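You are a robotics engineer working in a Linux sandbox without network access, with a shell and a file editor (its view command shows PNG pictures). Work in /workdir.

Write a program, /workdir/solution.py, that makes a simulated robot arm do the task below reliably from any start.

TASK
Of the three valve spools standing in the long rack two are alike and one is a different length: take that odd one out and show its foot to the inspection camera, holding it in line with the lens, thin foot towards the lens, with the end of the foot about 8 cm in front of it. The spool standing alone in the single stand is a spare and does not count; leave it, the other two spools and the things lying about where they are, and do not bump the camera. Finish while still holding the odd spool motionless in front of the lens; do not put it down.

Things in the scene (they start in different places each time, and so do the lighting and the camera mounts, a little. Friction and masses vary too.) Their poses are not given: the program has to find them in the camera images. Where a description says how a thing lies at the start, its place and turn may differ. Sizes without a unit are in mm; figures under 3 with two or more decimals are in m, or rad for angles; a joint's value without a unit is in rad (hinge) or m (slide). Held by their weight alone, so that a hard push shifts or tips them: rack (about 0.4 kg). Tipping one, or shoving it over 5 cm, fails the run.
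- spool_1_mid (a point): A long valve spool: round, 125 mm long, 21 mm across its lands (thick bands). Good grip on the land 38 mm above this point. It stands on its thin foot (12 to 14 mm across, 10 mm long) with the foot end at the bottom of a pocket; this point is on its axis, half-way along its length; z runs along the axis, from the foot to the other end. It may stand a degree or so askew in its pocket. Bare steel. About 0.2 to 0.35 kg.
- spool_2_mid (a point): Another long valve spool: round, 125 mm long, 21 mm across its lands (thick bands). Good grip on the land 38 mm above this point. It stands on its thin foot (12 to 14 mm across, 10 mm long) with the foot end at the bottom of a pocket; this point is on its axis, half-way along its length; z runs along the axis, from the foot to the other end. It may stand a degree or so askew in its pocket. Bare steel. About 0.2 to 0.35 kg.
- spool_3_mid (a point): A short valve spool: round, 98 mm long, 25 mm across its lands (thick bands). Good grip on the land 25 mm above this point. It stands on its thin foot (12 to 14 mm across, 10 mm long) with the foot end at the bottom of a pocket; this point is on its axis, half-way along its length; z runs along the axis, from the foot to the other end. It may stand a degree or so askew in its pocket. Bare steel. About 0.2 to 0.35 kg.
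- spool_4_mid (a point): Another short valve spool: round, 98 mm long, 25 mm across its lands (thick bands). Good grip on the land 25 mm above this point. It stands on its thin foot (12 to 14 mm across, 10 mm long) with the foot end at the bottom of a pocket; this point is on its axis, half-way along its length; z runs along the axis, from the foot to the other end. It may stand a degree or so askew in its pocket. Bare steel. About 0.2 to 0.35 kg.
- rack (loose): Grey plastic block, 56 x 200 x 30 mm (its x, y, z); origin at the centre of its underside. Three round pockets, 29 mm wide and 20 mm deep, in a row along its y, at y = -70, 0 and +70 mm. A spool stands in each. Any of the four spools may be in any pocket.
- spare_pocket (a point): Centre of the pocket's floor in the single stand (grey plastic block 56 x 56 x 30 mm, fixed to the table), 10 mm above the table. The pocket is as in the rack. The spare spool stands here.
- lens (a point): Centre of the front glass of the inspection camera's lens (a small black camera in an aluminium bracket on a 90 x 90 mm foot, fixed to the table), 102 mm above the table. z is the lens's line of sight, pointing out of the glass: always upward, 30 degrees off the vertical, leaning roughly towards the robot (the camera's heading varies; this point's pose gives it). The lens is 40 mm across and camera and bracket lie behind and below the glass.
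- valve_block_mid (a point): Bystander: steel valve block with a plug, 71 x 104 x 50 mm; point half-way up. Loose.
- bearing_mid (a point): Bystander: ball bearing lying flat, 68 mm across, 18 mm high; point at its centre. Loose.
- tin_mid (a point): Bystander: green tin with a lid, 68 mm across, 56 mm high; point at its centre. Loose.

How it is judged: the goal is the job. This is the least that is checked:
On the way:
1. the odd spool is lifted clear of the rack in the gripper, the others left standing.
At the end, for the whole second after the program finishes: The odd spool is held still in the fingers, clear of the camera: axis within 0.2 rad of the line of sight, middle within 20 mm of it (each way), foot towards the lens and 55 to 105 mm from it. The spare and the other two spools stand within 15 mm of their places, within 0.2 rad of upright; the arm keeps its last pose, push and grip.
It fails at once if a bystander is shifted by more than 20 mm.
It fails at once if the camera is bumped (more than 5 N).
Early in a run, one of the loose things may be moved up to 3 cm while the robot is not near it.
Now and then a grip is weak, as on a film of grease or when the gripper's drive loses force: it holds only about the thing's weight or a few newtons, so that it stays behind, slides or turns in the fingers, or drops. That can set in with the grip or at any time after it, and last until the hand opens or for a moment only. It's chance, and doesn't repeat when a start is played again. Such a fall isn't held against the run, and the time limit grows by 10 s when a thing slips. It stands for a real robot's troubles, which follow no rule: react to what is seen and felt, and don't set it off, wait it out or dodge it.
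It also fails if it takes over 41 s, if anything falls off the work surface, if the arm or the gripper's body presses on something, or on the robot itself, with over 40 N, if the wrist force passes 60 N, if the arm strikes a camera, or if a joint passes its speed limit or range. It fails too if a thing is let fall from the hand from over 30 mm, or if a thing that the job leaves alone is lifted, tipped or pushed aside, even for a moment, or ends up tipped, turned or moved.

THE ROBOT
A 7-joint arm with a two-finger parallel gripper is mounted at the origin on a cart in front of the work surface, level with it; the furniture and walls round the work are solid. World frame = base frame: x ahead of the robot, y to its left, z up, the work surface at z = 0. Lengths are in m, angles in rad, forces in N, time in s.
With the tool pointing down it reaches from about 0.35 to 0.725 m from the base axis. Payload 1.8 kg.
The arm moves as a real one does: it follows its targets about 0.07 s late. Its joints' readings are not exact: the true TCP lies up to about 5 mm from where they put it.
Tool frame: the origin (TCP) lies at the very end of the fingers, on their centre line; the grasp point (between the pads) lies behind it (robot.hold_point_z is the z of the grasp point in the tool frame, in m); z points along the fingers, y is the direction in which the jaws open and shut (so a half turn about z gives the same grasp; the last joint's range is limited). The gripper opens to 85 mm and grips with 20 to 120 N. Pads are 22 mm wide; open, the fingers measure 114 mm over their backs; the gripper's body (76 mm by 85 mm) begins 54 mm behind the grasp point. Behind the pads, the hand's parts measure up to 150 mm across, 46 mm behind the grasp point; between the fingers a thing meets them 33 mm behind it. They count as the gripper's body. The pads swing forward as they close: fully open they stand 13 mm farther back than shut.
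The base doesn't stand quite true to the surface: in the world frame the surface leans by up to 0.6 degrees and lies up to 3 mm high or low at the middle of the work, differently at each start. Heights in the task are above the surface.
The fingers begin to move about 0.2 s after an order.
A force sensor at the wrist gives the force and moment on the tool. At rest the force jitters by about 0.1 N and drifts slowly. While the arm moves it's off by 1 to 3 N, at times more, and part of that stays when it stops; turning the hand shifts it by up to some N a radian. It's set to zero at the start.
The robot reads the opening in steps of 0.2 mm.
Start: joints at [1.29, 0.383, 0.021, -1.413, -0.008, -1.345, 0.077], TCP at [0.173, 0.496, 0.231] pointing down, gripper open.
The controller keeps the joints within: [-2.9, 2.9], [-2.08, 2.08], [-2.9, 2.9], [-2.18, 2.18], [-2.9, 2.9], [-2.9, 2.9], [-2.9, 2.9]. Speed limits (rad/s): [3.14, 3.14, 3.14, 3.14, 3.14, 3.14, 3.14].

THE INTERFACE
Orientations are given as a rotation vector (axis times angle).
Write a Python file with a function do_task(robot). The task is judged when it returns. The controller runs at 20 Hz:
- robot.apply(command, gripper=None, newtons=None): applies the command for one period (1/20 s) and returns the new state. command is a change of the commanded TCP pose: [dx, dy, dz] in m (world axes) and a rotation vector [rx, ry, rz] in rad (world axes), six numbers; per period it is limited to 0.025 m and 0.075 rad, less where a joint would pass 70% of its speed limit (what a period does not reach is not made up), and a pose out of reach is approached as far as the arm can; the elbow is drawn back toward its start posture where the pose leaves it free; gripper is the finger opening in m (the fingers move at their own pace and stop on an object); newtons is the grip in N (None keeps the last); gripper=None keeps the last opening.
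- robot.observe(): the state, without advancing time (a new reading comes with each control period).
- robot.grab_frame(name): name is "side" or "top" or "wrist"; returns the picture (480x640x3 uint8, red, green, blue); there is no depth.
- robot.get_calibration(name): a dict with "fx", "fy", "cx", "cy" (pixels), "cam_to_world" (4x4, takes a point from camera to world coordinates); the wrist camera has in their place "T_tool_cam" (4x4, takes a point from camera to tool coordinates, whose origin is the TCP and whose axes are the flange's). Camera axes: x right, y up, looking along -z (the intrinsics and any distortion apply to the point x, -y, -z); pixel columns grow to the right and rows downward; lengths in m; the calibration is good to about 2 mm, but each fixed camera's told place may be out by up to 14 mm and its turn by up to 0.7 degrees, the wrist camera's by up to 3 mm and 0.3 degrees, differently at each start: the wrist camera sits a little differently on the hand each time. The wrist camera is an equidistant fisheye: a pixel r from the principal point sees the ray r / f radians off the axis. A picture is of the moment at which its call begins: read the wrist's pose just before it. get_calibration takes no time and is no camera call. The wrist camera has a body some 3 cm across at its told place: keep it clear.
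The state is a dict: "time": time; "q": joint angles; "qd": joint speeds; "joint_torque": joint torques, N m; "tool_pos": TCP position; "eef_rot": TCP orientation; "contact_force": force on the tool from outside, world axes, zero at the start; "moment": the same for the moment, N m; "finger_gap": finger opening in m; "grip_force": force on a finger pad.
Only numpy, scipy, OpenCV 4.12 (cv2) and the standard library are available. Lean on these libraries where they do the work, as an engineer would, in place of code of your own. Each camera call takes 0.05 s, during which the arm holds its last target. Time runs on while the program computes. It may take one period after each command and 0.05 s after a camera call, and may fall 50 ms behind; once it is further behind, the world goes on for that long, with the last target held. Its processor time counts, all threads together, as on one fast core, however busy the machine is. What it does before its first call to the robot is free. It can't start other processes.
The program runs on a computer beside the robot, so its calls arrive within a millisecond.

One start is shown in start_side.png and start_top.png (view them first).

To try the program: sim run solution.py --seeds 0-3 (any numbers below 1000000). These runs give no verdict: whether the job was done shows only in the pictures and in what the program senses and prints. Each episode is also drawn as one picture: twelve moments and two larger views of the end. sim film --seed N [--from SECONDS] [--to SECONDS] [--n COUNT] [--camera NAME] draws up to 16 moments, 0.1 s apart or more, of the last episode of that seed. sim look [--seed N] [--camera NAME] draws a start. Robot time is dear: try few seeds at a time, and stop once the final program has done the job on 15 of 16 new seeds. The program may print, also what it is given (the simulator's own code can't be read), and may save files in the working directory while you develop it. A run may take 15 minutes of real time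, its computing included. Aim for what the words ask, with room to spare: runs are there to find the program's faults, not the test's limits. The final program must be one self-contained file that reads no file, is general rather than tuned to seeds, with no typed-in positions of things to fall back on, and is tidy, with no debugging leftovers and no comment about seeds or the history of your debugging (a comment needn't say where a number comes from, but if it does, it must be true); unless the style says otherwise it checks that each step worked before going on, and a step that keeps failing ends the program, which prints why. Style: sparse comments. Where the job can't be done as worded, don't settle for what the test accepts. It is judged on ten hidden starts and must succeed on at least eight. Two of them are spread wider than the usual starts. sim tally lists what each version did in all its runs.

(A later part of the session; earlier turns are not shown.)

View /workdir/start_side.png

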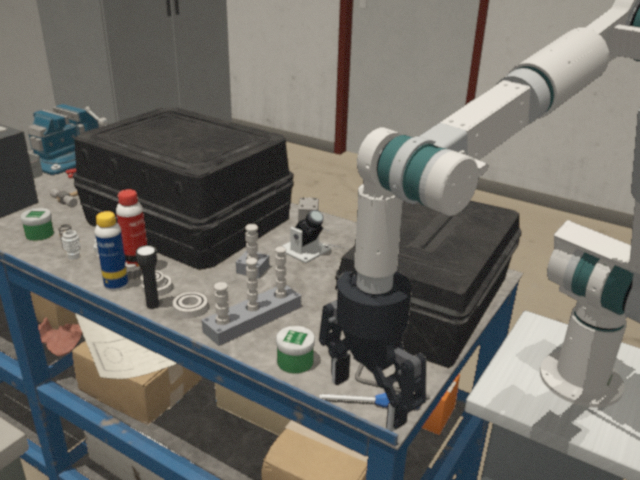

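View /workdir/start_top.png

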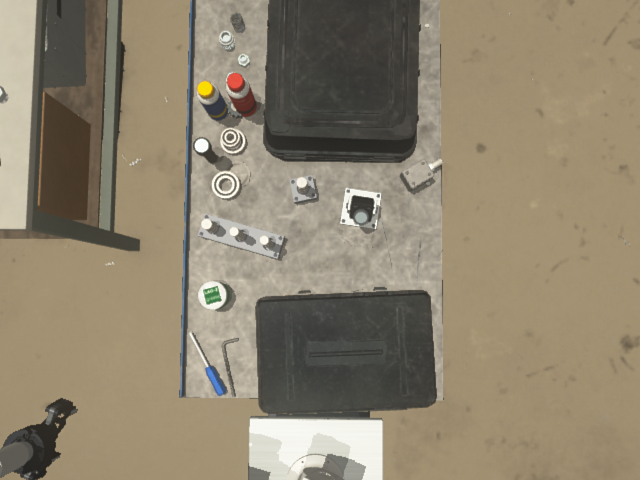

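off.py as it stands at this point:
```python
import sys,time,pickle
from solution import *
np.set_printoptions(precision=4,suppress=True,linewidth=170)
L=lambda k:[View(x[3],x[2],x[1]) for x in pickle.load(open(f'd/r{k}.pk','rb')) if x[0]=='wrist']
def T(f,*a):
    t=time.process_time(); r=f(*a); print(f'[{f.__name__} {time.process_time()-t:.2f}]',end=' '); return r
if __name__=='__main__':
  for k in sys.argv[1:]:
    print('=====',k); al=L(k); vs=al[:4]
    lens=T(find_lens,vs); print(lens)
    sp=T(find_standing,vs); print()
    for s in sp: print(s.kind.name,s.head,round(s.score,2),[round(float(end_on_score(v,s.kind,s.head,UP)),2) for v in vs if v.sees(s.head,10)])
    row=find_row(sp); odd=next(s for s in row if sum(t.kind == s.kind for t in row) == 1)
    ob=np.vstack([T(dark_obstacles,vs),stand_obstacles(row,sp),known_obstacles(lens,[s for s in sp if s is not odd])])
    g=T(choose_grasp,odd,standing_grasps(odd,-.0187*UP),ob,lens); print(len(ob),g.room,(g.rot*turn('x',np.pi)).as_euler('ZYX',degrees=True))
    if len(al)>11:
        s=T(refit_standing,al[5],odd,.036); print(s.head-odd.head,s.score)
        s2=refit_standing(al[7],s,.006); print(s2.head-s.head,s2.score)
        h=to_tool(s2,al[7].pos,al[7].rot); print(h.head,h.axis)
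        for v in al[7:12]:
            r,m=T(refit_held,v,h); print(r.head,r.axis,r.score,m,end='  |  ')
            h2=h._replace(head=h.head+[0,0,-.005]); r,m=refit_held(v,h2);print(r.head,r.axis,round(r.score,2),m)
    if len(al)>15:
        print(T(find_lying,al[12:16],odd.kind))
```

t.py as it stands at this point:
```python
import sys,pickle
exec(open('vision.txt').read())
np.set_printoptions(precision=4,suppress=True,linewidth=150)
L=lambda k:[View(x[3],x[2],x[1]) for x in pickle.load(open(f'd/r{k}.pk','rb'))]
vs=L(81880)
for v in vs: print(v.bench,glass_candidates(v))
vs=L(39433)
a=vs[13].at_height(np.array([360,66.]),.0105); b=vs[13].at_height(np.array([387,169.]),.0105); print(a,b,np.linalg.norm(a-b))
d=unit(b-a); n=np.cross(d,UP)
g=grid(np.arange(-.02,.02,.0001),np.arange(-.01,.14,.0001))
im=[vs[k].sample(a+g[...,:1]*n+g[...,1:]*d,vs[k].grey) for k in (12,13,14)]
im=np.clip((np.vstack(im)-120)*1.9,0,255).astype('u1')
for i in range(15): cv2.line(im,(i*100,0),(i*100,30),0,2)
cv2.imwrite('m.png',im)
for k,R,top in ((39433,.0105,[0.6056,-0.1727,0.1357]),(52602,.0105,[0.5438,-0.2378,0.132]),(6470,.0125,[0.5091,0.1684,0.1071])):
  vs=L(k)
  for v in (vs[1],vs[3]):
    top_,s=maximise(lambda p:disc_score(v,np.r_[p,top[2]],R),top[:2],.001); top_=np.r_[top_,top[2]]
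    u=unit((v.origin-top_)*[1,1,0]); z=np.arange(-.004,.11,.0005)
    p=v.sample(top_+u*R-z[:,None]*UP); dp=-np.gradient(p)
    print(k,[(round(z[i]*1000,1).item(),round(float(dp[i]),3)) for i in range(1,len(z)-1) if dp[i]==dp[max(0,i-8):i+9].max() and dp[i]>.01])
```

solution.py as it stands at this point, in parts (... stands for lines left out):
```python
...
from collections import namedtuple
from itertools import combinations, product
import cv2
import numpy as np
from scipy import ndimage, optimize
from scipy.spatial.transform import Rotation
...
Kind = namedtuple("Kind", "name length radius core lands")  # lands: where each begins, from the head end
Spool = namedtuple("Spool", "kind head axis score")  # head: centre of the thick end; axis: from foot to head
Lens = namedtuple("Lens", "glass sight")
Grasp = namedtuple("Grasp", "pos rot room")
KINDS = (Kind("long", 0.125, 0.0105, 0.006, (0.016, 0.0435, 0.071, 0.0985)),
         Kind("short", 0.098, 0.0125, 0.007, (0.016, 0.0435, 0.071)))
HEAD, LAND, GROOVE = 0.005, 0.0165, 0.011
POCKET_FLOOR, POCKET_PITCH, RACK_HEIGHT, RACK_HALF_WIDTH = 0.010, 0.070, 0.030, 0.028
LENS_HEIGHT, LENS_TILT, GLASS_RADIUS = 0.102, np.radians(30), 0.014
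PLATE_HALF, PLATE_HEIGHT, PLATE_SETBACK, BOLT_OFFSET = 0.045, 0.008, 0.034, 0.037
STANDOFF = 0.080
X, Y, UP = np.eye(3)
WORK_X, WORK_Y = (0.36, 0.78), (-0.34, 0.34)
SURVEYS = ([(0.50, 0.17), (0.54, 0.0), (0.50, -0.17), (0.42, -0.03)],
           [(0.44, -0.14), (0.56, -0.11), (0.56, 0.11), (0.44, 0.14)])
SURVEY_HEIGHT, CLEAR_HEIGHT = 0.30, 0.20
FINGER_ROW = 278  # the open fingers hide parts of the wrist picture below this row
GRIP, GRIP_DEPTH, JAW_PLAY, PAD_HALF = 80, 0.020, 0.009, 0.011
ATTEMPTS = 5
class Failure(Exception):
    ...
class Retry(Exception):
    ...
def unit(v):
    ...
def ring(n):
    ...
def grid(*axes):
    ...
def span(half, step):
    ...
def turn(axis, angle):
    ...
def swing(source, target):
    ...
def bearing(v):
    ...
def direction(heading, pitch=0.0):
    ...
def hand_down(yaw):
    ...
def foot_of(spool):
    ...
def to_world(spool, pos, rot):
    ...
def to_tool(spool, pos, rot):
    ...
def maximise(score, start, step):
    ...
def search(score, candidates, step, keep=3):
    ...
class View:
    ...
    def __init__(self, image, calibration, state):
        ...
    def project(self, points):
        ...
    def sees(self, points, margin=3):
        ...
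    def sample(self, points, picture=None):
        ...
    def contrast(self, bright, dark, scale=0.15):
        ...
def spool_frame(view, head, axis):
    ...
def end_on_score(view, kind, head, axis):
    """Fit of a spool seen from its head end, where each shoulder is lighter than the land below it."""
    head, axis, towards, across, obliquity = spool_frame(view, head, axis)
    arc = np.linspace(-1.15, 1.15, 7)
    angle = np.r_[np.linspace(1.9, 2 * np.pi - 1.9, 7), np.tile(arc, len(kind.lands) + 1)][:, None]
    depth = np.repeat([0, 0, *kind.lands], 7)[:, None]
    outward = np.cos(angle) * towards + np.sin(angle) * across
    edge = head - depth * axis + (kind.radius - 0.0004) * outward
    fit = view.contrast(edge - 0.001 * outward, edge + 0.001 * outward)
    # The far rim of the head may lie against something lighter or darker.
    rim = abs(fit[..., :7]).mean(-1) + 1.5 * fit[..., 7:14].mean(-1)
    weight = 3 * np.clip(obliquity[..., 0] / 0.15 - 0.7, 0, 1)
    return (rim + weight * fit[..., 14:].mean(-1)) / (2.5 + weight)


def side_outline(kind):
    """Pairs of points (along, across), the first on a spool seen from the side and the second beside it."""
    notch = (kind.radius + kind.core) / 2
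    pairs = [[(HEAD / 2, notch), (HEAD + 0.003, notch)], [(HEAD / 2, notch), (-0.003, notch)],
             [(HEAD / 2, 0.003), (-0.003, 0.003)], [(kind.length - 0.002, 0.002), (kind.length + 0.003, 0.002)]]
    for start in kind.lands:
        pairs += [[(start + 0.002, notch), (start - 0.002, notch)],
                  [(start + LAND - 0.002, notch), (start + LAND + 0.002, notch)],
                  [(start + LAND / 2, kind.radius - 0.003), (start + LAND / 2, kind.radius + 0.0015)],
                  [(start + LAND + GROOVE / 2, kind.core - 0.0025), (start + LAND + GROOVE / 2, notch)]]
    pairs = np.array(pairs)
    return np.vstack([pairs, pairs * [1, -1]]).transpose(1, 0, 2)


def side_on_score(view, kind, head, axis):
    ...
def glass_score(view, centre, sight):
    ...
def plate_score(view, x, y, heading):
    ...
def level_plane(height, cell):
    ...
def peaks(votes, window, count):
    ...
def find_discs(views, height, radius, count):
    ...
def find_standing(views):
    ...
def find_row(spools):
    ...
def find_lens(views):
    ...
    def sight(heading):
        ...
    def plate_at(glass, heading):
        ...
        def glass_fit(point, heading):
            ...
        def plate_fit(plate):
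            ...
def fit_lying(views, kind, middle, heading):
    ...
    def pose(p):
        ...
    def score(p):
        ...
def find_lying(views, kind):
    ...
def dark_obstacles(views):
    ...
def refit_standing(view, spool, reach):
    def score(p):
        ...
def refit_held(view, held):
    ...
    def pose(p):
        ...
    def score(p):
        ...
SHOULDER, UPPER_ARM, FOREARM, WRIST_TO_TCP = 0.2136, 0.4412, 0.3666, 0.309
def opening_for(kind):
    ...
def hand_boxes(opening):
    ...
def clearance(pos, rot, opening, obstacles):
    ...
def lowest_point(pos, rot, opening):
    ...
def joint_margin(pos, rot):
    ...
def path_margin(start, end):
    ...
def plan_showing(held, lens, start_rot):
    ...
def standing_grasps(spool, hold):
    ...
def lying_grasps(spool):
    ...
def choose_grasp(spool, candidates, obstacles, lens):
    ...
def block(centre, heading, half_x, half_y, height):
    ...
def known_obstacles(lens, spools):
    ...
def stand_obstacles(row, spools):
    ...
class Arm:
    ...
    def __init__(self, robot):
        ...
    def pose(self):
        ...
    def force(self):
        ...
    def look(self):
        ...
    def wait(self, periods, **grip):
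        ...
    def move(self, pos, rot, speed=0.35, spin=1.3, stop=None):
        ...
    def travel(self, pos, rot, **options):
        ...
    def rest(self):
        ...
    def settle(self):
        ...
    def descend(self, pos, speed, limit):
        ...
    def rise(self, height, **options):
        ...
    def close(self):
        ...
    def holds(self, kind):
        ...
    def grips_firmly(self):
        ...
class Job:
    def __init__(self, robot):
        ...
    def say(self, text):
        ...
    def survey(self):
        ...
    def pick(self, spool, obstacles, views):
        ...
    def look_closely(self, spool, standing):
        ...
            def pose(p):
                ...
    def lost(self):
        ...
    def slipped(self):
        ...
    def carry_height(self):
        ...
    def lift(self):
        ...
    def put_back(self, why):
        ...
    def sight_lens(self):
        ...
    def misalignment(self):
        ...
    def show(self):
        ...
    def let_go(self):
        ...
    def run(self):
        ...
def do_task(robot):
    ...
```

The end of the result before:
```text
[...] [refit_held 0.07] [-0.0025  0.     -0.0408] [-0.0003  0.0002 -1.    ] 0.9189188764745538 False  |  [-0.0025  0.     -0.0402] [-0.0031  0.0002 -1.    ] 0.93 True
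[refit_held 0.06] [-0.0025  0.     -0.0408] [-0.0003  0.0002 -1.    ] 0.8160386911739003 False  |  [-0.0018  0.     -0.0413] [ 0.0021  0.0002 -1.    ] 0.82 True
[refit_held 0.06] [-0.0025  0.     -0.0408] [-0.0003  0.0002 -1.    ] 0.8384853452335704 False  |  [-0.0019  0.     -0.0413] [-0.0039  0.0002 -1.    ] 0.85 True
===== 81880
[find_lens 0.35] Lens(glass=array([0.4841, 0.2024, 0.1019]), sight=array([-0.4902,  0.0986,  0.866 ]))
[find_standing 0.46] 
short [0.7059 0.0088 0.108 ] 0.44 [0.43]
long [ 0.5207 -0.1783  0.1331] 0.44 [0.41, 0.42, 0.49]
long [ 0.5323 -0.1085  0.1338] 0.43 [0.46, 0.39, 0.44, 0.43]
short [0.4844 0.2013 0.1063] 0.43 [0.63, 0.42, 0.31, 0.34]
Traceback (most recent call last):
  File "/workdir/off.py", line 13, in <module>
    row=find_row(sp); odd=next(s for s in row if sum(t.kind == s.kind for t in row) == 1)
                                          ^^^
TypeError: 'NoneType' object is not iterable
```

```bash
cd /workdir; OPENBLAS_NUM_THREADS=1 python3 off.py 39433 52602; cat > t.py <<'E'
from off import *
vs=L(81880)
for kind in KINDS:
    h=POCKET_FLOOR+kind.length
    for st,us in find_discs(vs,h,kind.radius-.0004,7):
        p,s=maximise(lambda p: np.mean([end_on_score(v, kind, p, UP) for v in us]), st, 0.002)
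        print(kind.name,st,p,s,[round(float(end_on_score(v, kind, p, UP)),2) for v in us])
r=pickle.load(open('d/r81880.pk','rb'))
c=[cv2.resize(x[3][y:y+130,a:a+230,::-1],None,fx=4,fy=4,interpolation=cv2.INTER_CUBIC) for x,(a,y) in zip(r,[(410,110),(320,130),(170,110),(320,40)])]
cv2.imwrite('m.png',np.vstack([np.hstack(c[:2]),np.hstack(c[2:])]))
E
python3 t.py
```

View /workdir/m.png

```text
===== 39433
[find_lens 0.41] Lens(glass=array([0.5668, 0.0841, 0.1027]), sight=array([-0.4998, -0.0126,  0.866 ]))
[find_standing 0.42] 
long [ 0.6054 -0.1724  0.1357] 0.79 [0.84, 0.81, 0.72]
short [ 0.6034 -0.1027  0.1086] 0.71 [0.77, 0.75, 0.6, 0.71]
short [ 0.6068 -0.2419  0.1098] 0.68 [0.63, 0.69, 0.74]
short [0.5665 0.0846 0.1075] 0.5 [0.51, 0.6, 0.43, 0.46]
[dark_obstacles 0.06] [choose_grasp 0.05] 8048 0.020603271995562895 [-15.894   0.     -0.   ]
[refit_standing 0.02] [ 0.001  -0.0004  0.    ] 0.7701146711002697
[0.0009 0.0008 0.    ] 0.8481259671124545
[-0.0067  0.0009 -0.0366] [ 0.0063  0.0147 -0.9999]
[refit_held 0.07] [-0.0067  0.0009 -0.0366] [ 0.0063  0.0147 -0.9999] 0.8482355529611761 False  |  [-0.0067  0.0008 -0.0356] [ 0.0131  0.0147 -0.9999] 0.86 True
[refit_held 0.08] [-0.0067  0.0009 -0.0366] [ 0.0063  0.0147 -0.9999] 0.8309820023449984 False  |  [-0.0069  0.0008 -0.0351] [ 0.0138  0.0147 -0.9999] 0.84 True
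[refit_held 0.08] [-0.0067  0.0009 -0.0366] [ 0.0063  0.0147 -0.9999] 0.8401174003427679 False  |  [-0.0074  0.0008 -0.0345] [ 0.0056  0.0147 -1.    ] 0.87 True
[refit_held 0.07] [-0.0067  0.0009 -0.0366] [ 0.0063  0.0147 -0.9999] 0.8362548351287842 False  |  [-0.0055  0.0009 -0.0373] [ 0.0185  0.0147 -0.9998] 0.85 True
[refit_held 0.07] [-0.0067  0.0009 -0.0366] [ 0.0063  0.0147 -0.9999] 0.8111368417739868 False  |  [-0.0054  0.0009 -0.0382] [ 0.0179  0.0147 -0.9998] 0.82 True
[find_lying 0.38] Spool(kind=Kind(name='long', length=0.125, radius=0.0105, core=0.006, lands=(0.016, 0.0435, 0.071, 0.0985)), head=array([ 0.6859, -0.032 ,  0.014 ]), axis=array([ 0.9623,  0.2706, -0.0275]), score=np.float64(0.8406635522842407))
===== 52602
[find_lens 0.34] Lens(glass=array([0.5612, 0.17  , 0.1012]), sight=array([-0.4995,  0.0226,  0.866 ]))
[find_standing 0.43] 
long [0.681  0.0693 0.133 ] 0.72 [0.76, 0.65, 0.75]
short [ 0.5357 -0.1681  0.1056] 0.68 [0.63, 0.61, 0.75, 0.72]
long [ 0.5436 -0.2374  0.1323] 0.63 [0.7, 0.47, 0.72]
short [ 0.5279 -0.0986  0.1057] 0.6 [0.7, 0.56, 0.59, 0.56]
short [0.5617 0.1702 0.1051] 0.49 [0.91, 0.36, 0.29, 0.42]
[dark_obstacles 0.05] [choose_grasp 0.05] 8610 0.02298024049549713 [-23.586   0.     -0.   ]
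[refit_standing 0.02] [ 0.0011 -0.0005  0.    ] 0.6768387014215643
[0.0005 0.0002 0.    ] 0.7949706966226752
[ 0.0265  0.0153 -0.0369] [ 0.0045  0.0134 -0.9999]
[refit_held 0.07] [ 0.0265  0.0153 -0.0369] [ 0.0045  0.0134 -0.9999] 0.7949837771329012 False  |  [ 0.0265  0.0152 -0.0369] [ 0.0066  0.0134 -1.    ] 0.8 True
[refit_held 0.08] [0.0278 0.0146 0.0117] [ 0.0081  0.0134 -1.    ] 0.7021908412889024 True  |  [0.028  0.0146 0.0112] [ 0.0096  0.0134 -1.    ] 0.7 True
[refit_held 0.06] [ 0.0365  0.0151 -0.0235] [ 0.3166  0.0134 -0.9486] 0.3321009819954906 True  |  [ 0.0366  0.0151 -0.0233] [ 0.3182  0.0134 -0.948 ] 0.33 True
[refit_held 0.07] [0.0251 0.0148 0.0035] [ 0.3967  0.0134 -0.918 ] 0.3362473922885986 True  |  [ 0.0313  0.0148 -0.0038] [ 0.4436  0.0134 -0.8962] 0.31 True
[refit_held 0.06] [ 0.0222  0.0151 -0.0216] [-0.106   0.0134 -0.9944] 0.3003980559207171 True  |  [ 0.0223  0.015  -0.022 ] [-0.1066  0.0134 -0.9943] 0.3 True
[find_lying 0.17] None
long [ 0.5325 -0.109   0.135 ] [ 0.5323 -0.1085  0.1338] 0.4289979373464379 [0.46, 0.39, 0.44, 0.43]
long [ 0.522 -0.178  0.135] [ 0.5207 -0.1783  0.1331] 0.44112620952170306 [0.41, 0.42, 0.49]
long [ 0.453 -0.091  0.135] [ 0.4512 -0.0926  0.1337] 0.19409899701449004 [0.29, 0.1]
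long [0.7095 0.173  0.135 ] [0.7107 0.1763 0.1308] 0.24876384369351645 [0.15, 0.35]
long [0.63   0.2465 0.135 ] [0.6321 0.2467 0.136 ] 0.14129174681323944 [0.06, 0.17, 0.19]
long [0.5715 0.2465 0.135 ] [0.5726 0.2484 0.1334] 0.14746896403455814 [0.12, 0.14, 0.18]
long [ 0.4575 -0.187   0.135 ] [ 0.4555 -0.1874  0.1381] 0.1240555067462 [0.15, 0.1]
short [0.4875 0.2    0.108 ] [0.4844 0.2013 0.1063] 0.42622565165768067 [0.63, 0.42, 0.31, 0.34]
short [0.7035 0.0065 0.108 ] [0.7059 0.0088 0.108 ] 0.44381232695146045 [0.45, 0.43]
short [ 0.543 -0.04   0.108] [ 0.5438 -0.0401  0.1063] 0.38828700601920807 [0.55, 0.26, 0.41, 0.33]
short [0.717 0.2   0.108] [0.7189 0.1967 0.111 ] 0.27007581293582916 [0.15, 0.39]
short [0.6255 0.2675 0.108 ] [0.6269 0.2661 0.1121] 0.09437173096971078 [0.04, 0.13, 0.11]
short [0.558 0.137 0.108] [0.557  0.1356 0.1188] 0.19611078606451685 [0.34, 0.24, 0.21, -0.01]
short [0.672 0.269 0.108] [0.6719 0.2659 0.1114] 0.09141130101951686 [0.07, 0.11]
```

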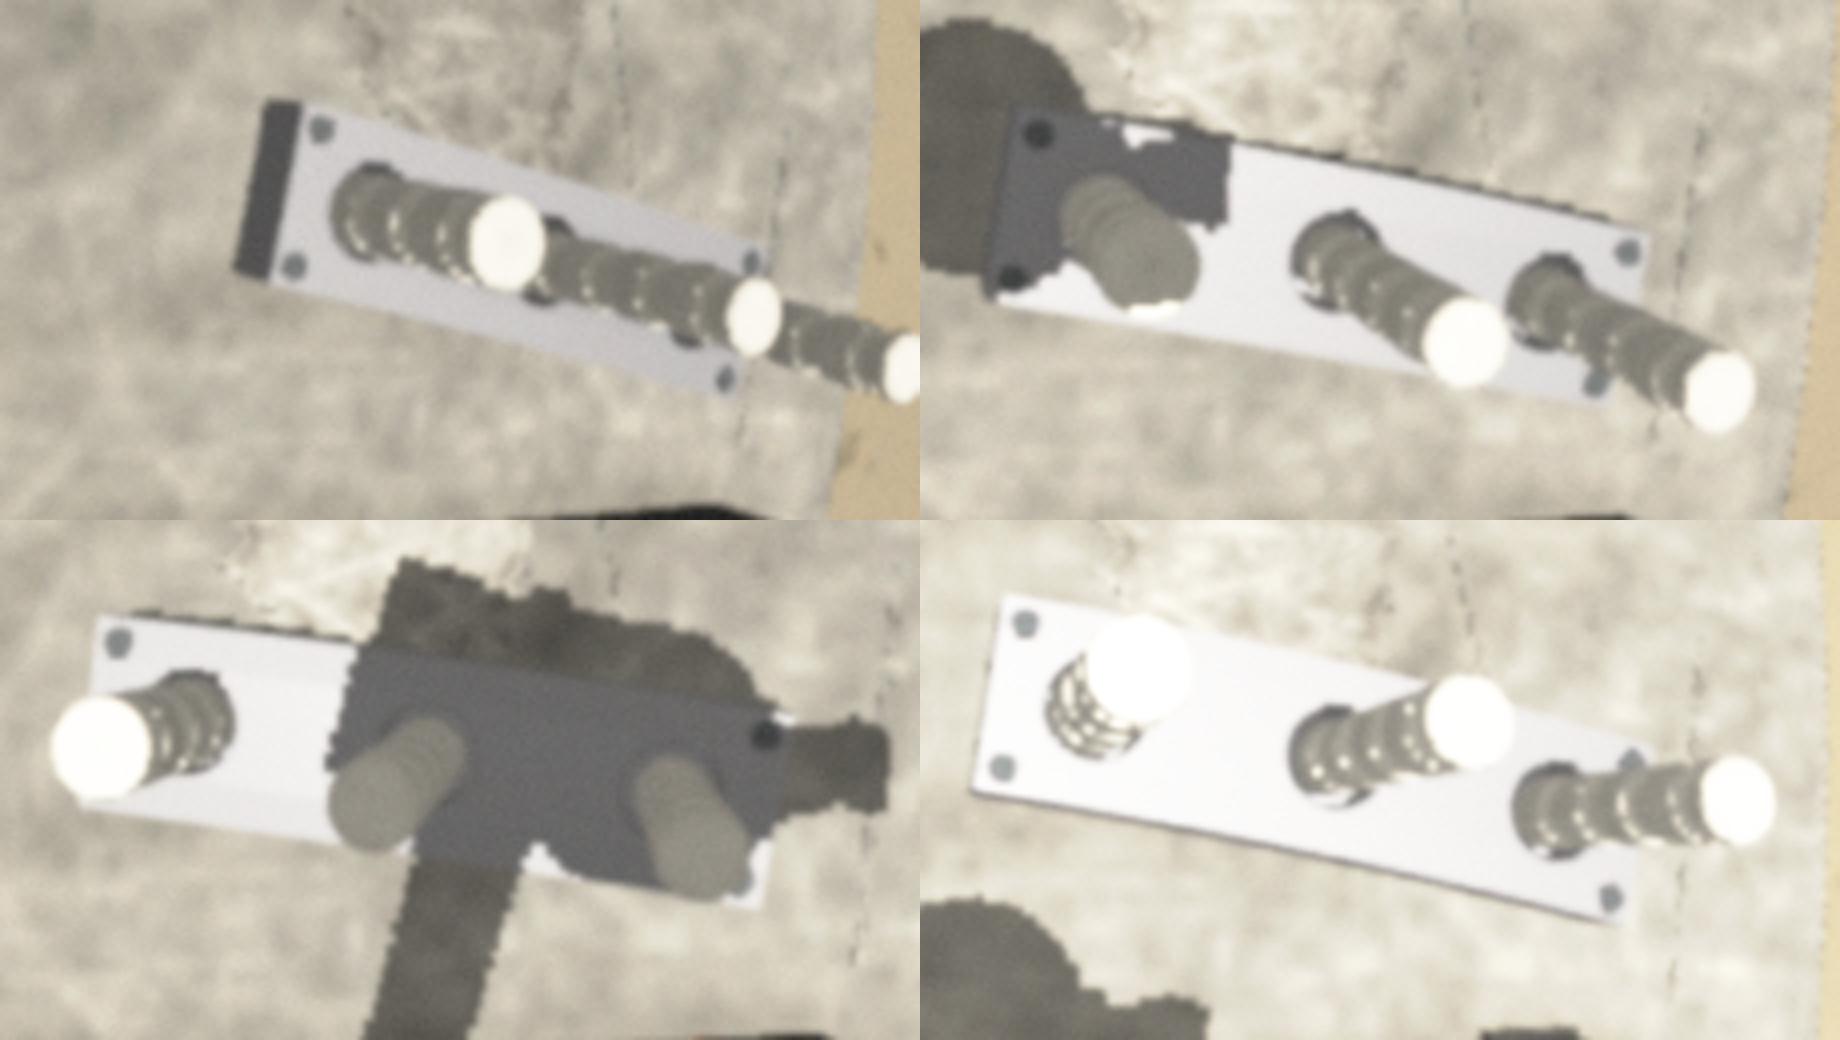

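```bash
cd /workdir; python3 - <<'E'
s=open('solution.py').read()
a=s.index("    fit = view.contrast(edge - 0.001"); b=s.index("def side_outline")
s=s[:a]+'''    fit = view.contrast(edge - 0.001 * outward, edge + 0.001 * outward, 0.1)
    middle = head - np.add.outer(kind.lands, [0.004, 0.012]).reshape(-1, 1) * axis
    # The outline may lie against something lighter or darker.
    flanks = sum(abs(view.contrast(*(middle + side * (kind.radius + d) * across for d in (-0.001, 0.001)), 0.1))
                 for side in (1, -1)).mean(-1) / 2
    rim = abs(fit[..., :7]).mean(-1) + 1.5 * fit[..., 7:14].mean(-1)
    weight = np.clip(obliquity[..., 0] / 0.15 - 0.7, 0, 1)
    return (rim + weight * (2 * fit[..., 14:].mean(-1) + flanks)) / (2.5 + 3 * weight)


'''+s[b:]
open('solution.py','w').write(s)
E
OPENBLAS_NUM_THREADS=1 python3 t.py; OPENBLAS_NUM_THREADS=1 python3 off.py 81880 0; cat solution.py hook.txt > dev.py; sim run dev.py --seeds 3,5,6,7
```

```text
long [ 0.5325 -0.109   0.135 ] [ 0.5323 -0.1085  0.134 ] 0.5994481428469769 [0.63, 0.59, 0.6, 0.58]
long [ 0.522 -0.178  0.135] [ 0.521  -0.1778  0.1343] 0.595465910993675 [0.59, 0.56, 0.63]
long [ 0.453 -0.091  0.135] [ 0.4523 -0.0914  0.1356] 0.28328767960721796 [0.42, 0.15]
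long [0.7095 0.173  0.135 ] [0.7107 0.1762 0.1307] 0.30808061361312866 [0.2, 0.41]
long [0.63   0.2465 0.135 ] [0.6321 0.2461 0.1371] 0.21175504995114877 [0.11, 0.25, 0.27]
long [0.5715 0.2465 0.135 ] [0.5726 0.2484 0.1333] 0.22114304287797917 [0.19, 0.21, 0.26]
long [ 0.4575 -0.187   0.135 ] [ 0.4572 -0.1868  0.1342] 0.20352702249180188 [0.23, 0.18]
short [0.4875 0.2    0.108 ] [0.4844 0.2013 0.1054] 0.5452129821801607 [0.71, 0.58, 0.44, 0.44]
short [0.7035 0.0065 0.108 ] [0.7059 0.0085 0.1083] 0.603407003662803 [0.62, 0.59]
short [ 0.543 -0.04   0.108] [ 0.5437 -0.0401  0.1063] 0.5380974574379604 [0.71, 0.42, 0.59, 0.44]
short [0.717 0.2   0.108] [0.7189 0.1965 0.111 ] 0.34422141313552856 [0.23, 0.46]
short [0.6255 0.2675 0.108 ] [0.6268 0.2673 0.1094] 0.17507962837363736 [0.08, 0.23, 0.22]
short [0.558 0.137 0.108] [0.5576 0.1356 0.1173] 0.2486916142861808 [0.4, 0.26, 0.27, 0.06]
short [0.672 0.269 0.108] [0.6747 0.2675 0.1095] 0.1642053493044593 [0.11, 0.22]
===== 81880
[find_lens 0.39] Lens(glass=array([0.4841, 0.2024, 0.1019]), sight=array([-0.4902,  0.0986,  0.866 ]))
[find_standing 0.59] 
short [0.7059 0.0085 0.1083] 0.6 [0.59]
long [ 0.5323 -0.1085  0.134 ] 0.6 [0.63, 0.59, 0.6, 0.58]
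long [ 0.521  -0.1778  0.1343] 0.6 [0.59, 0.56, 0.63]
short [0.4844 0.2013 0.1054] 0.55 [0.71, 0.58, 0.44, 0.44]
short [ 0.5437 -0.0401  0.1063] 0.54 [0.71, 0.42, 0.59, 0.44]
[dark_obstacles 0.06] [choose_grasp 0.05] 8620 0.020311230156091792 [65.7847  0.     -0.    ]
===== 0
[find_lens 0.49] Lens(glass=array([0.6087, 0.0654, 0.102 ]), sight=array([-0.4995,  0.022 ,  0.866 ]))
[find_standing 0.59] 
short [ 0.5073 -0.001   0.1088] 0.8 [0.67, 0.87, 0.79, 0.87]
long [ 0.5076 -0.1403  0.1369] 0.77 [0.63, 0.72, 0.88, 0.84]
short [ 0.5073 -0.0706  0.109 ] 0.73 [0.74, 0.69, 0.78, 0.73]
short [0.6079 0.0652 0.1071] 0.5 [0.52, 0.58, 0.45, 0.42]
[dark_obstacles 0.05] [choose_grasp 0.06] 6378 0.02083643900717596 [-15.4503   0.      -0.    ]
seed 3: ran (18.9 s, 1.55 s of it while the program computed)
  peaks (forces smoothed over 0.04 s; joint_speed as a share of its limit): {'wrist_N': 4.08, 'joint_speed': 0.41}
  printed:
      6.9 s  the odd spool is a short one, standing at [ 0.543 -0.04   0.106]; 20 mm of room for the hand
       close [ 0.0005 -0.001   0.    ] 0.6402476050636985
       held [ 0.002  -0.0009 -0.0383] [-0.0003  0.0013 -1.    ] 0.7620996561917391 False 78.3333482517628
       held [ 0.002  -0.0009 -0.0383] [-0.0003  0.0013 -1.    ] 0.6819439801302823 False 78.33108962397091
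       held [ 0.002  -0.0009 -0.0383] [-0.0003  0.0013 -1.    ] 0.7136866680492054 False 78.41424458194524
       lens [-0.0005 -0.001 ] 0.8208794593811035
       held [ 0.002  -0.0009 -0.0383] [-0.0003  0.0013 -1.    ] 0.6964046155756171 False 78.41058937192429
     17.6 s  showing the foot 80 mm from the lens, 0.3 mm and 0.000 rad off its line of sight
    saved 81880
seed 5: ran (31.2 s, 2.25 s of it while the program computed)
  peaks (forces smoothed over 0.04 s; joint_speed as a share of its limit): {'wrist_N': 3.41, 'joint_speed': 0.58}
  printed:
      6.7 s  the odd spool is a long one, standing at [ 0.544 -0.238  0.132]; 24 mm of room for the hand
       close [0.0009 0.0003 0.    ] 0.7111684625799005
       held [ 0.0006  0.0003 -0.0337] [-0.0166  0.001  -0.9999] 0.9471153999954174 True 78.03420997355715
     12.2 s  the foot has slipped 6 mm
     12.2 s  the spool did not come up with the hand
     18.4 s  the odd spool is a long one, standing at [ 0.545 -0.238  0.133]; 24 mm of room for the hand
       close [ 0.0016 -0.0007  0.    ] 0.6847796873612837
       held [ 0.0008  0.0004 -0.0391] [-0.0002  0.0012 -1.    ] 0.9053314382379706 False 77.97777093077949
       held [ 0.0008  0.0004 -0.0391] [-0.0002  0.0012 -1.    ] 0.837125994942405 False 77.98949831247054
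       held [ 0.0008  0.0004 -0.0391] [-0.0002  0.0012 -1.    ] 0.8358688638860529 False 78.12548084994177
       lens [ 0.0009 -0.0008] 0.8204700946807861
       held [ 0.0008  0.0004 -0.0391] [-0.0002  0.0012 -1.    ] 0.8375278386202726 False 78.12573509283538
     29.9 s  showing the foot 80 mm from the lens, 2.6 mm and 0.004 rad off its line of sight
    saved 52602
seed 6: ran (18.56 s, 1.56 s of it while the program computed)
  peaks (forces smoothed over 0.04 s; joint_speed as a share of its limit): {'wrist_N': 5.26, 'joint_speed': 0.51}
  printed:
      6.8 s  the odd spool is a short one, standing at [0.506 0.109 0.113]; 18 mm of room for the hand
       close [0.002  0.0003 0.    ] 0.9196915626525879
       held [-0.0009  0.     -0.0387] [ 0.0004  0.003  -1.    ] 0.9806024377996271 False 78.32852069899673
       held [-0.0009  0.     -0.0387] [ 0.0004  0.003  -1.    ] 0.9261633266102184 False 78.33863275009207
       held [-0.0009  0.     -0.0387] [ 0.0004  0.003  -1.    ] 0.8924159570173784 False 78.4882496658247
       lens [0.0002 0.0014] 0.8154248595237732
       held [-0.0009  0.     -0.0387] [ 0.0004  0.003  -1.    ] 0.8526875322515314 False 78.5089750084444
     17.3 s  showing the foot 80 mm from the lens, 1.8 mm and 0.001 rad off its line of sight
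    saved 866
seed 7: ran (18.21 s, 1.66 s of it while the program computed)
  peaks (forces smoothed over 0.04 s; joint_speed as a share of its limit): {'wrist_N': 3.42, 'joint_speed': 0.24}
  printed:
      6.9 s  the odd spool is a long one, standing at [ 0.551 -0.008  0.136]; 21 mm of room for the hand
       close [0.0006 0.0007 0.    ] 0.6084890799088911
       held [ 0.0007 -0.0016 -0.0384] [ 0.0002  0.0023 -1.    ] 0.8705239295959473 False 77.71080932274344
       held [ 0.0007 -0.0016 -0.0384] [ 0.0002  0.0023 -1.    ] 0.7730362198569558 False 77.73239726622705
       held [ 0.0007 -0.0016 -0.0384] [ 0.0002  0.0023 -1.    ] 0.7969240708784624 False 77.68679460612475
       lens [ 0.0013 -0.0023] 0.8283637166023254
       held [ 0.0007 -0.0016 -0.0384] [ 0.0002  0.0023 -1.    ] 0.8207840052517977 False 77.66838917828863
     16.9 s  showing the foot 79 mm from the lens, 3.6 mm and 0.003 rad off its line of sight
    saved 80551
seed 3 drawn, picture: /workdir/pics/film_16_3.png
seed 5 drawn, picture: /workdir/pics/film_16_5.png
seed 6 drawn, picture: /workdir/pics/film_16_6.png
seed 7 drawn, picture: /workdir/pics/film_16_7.png
4 run
```

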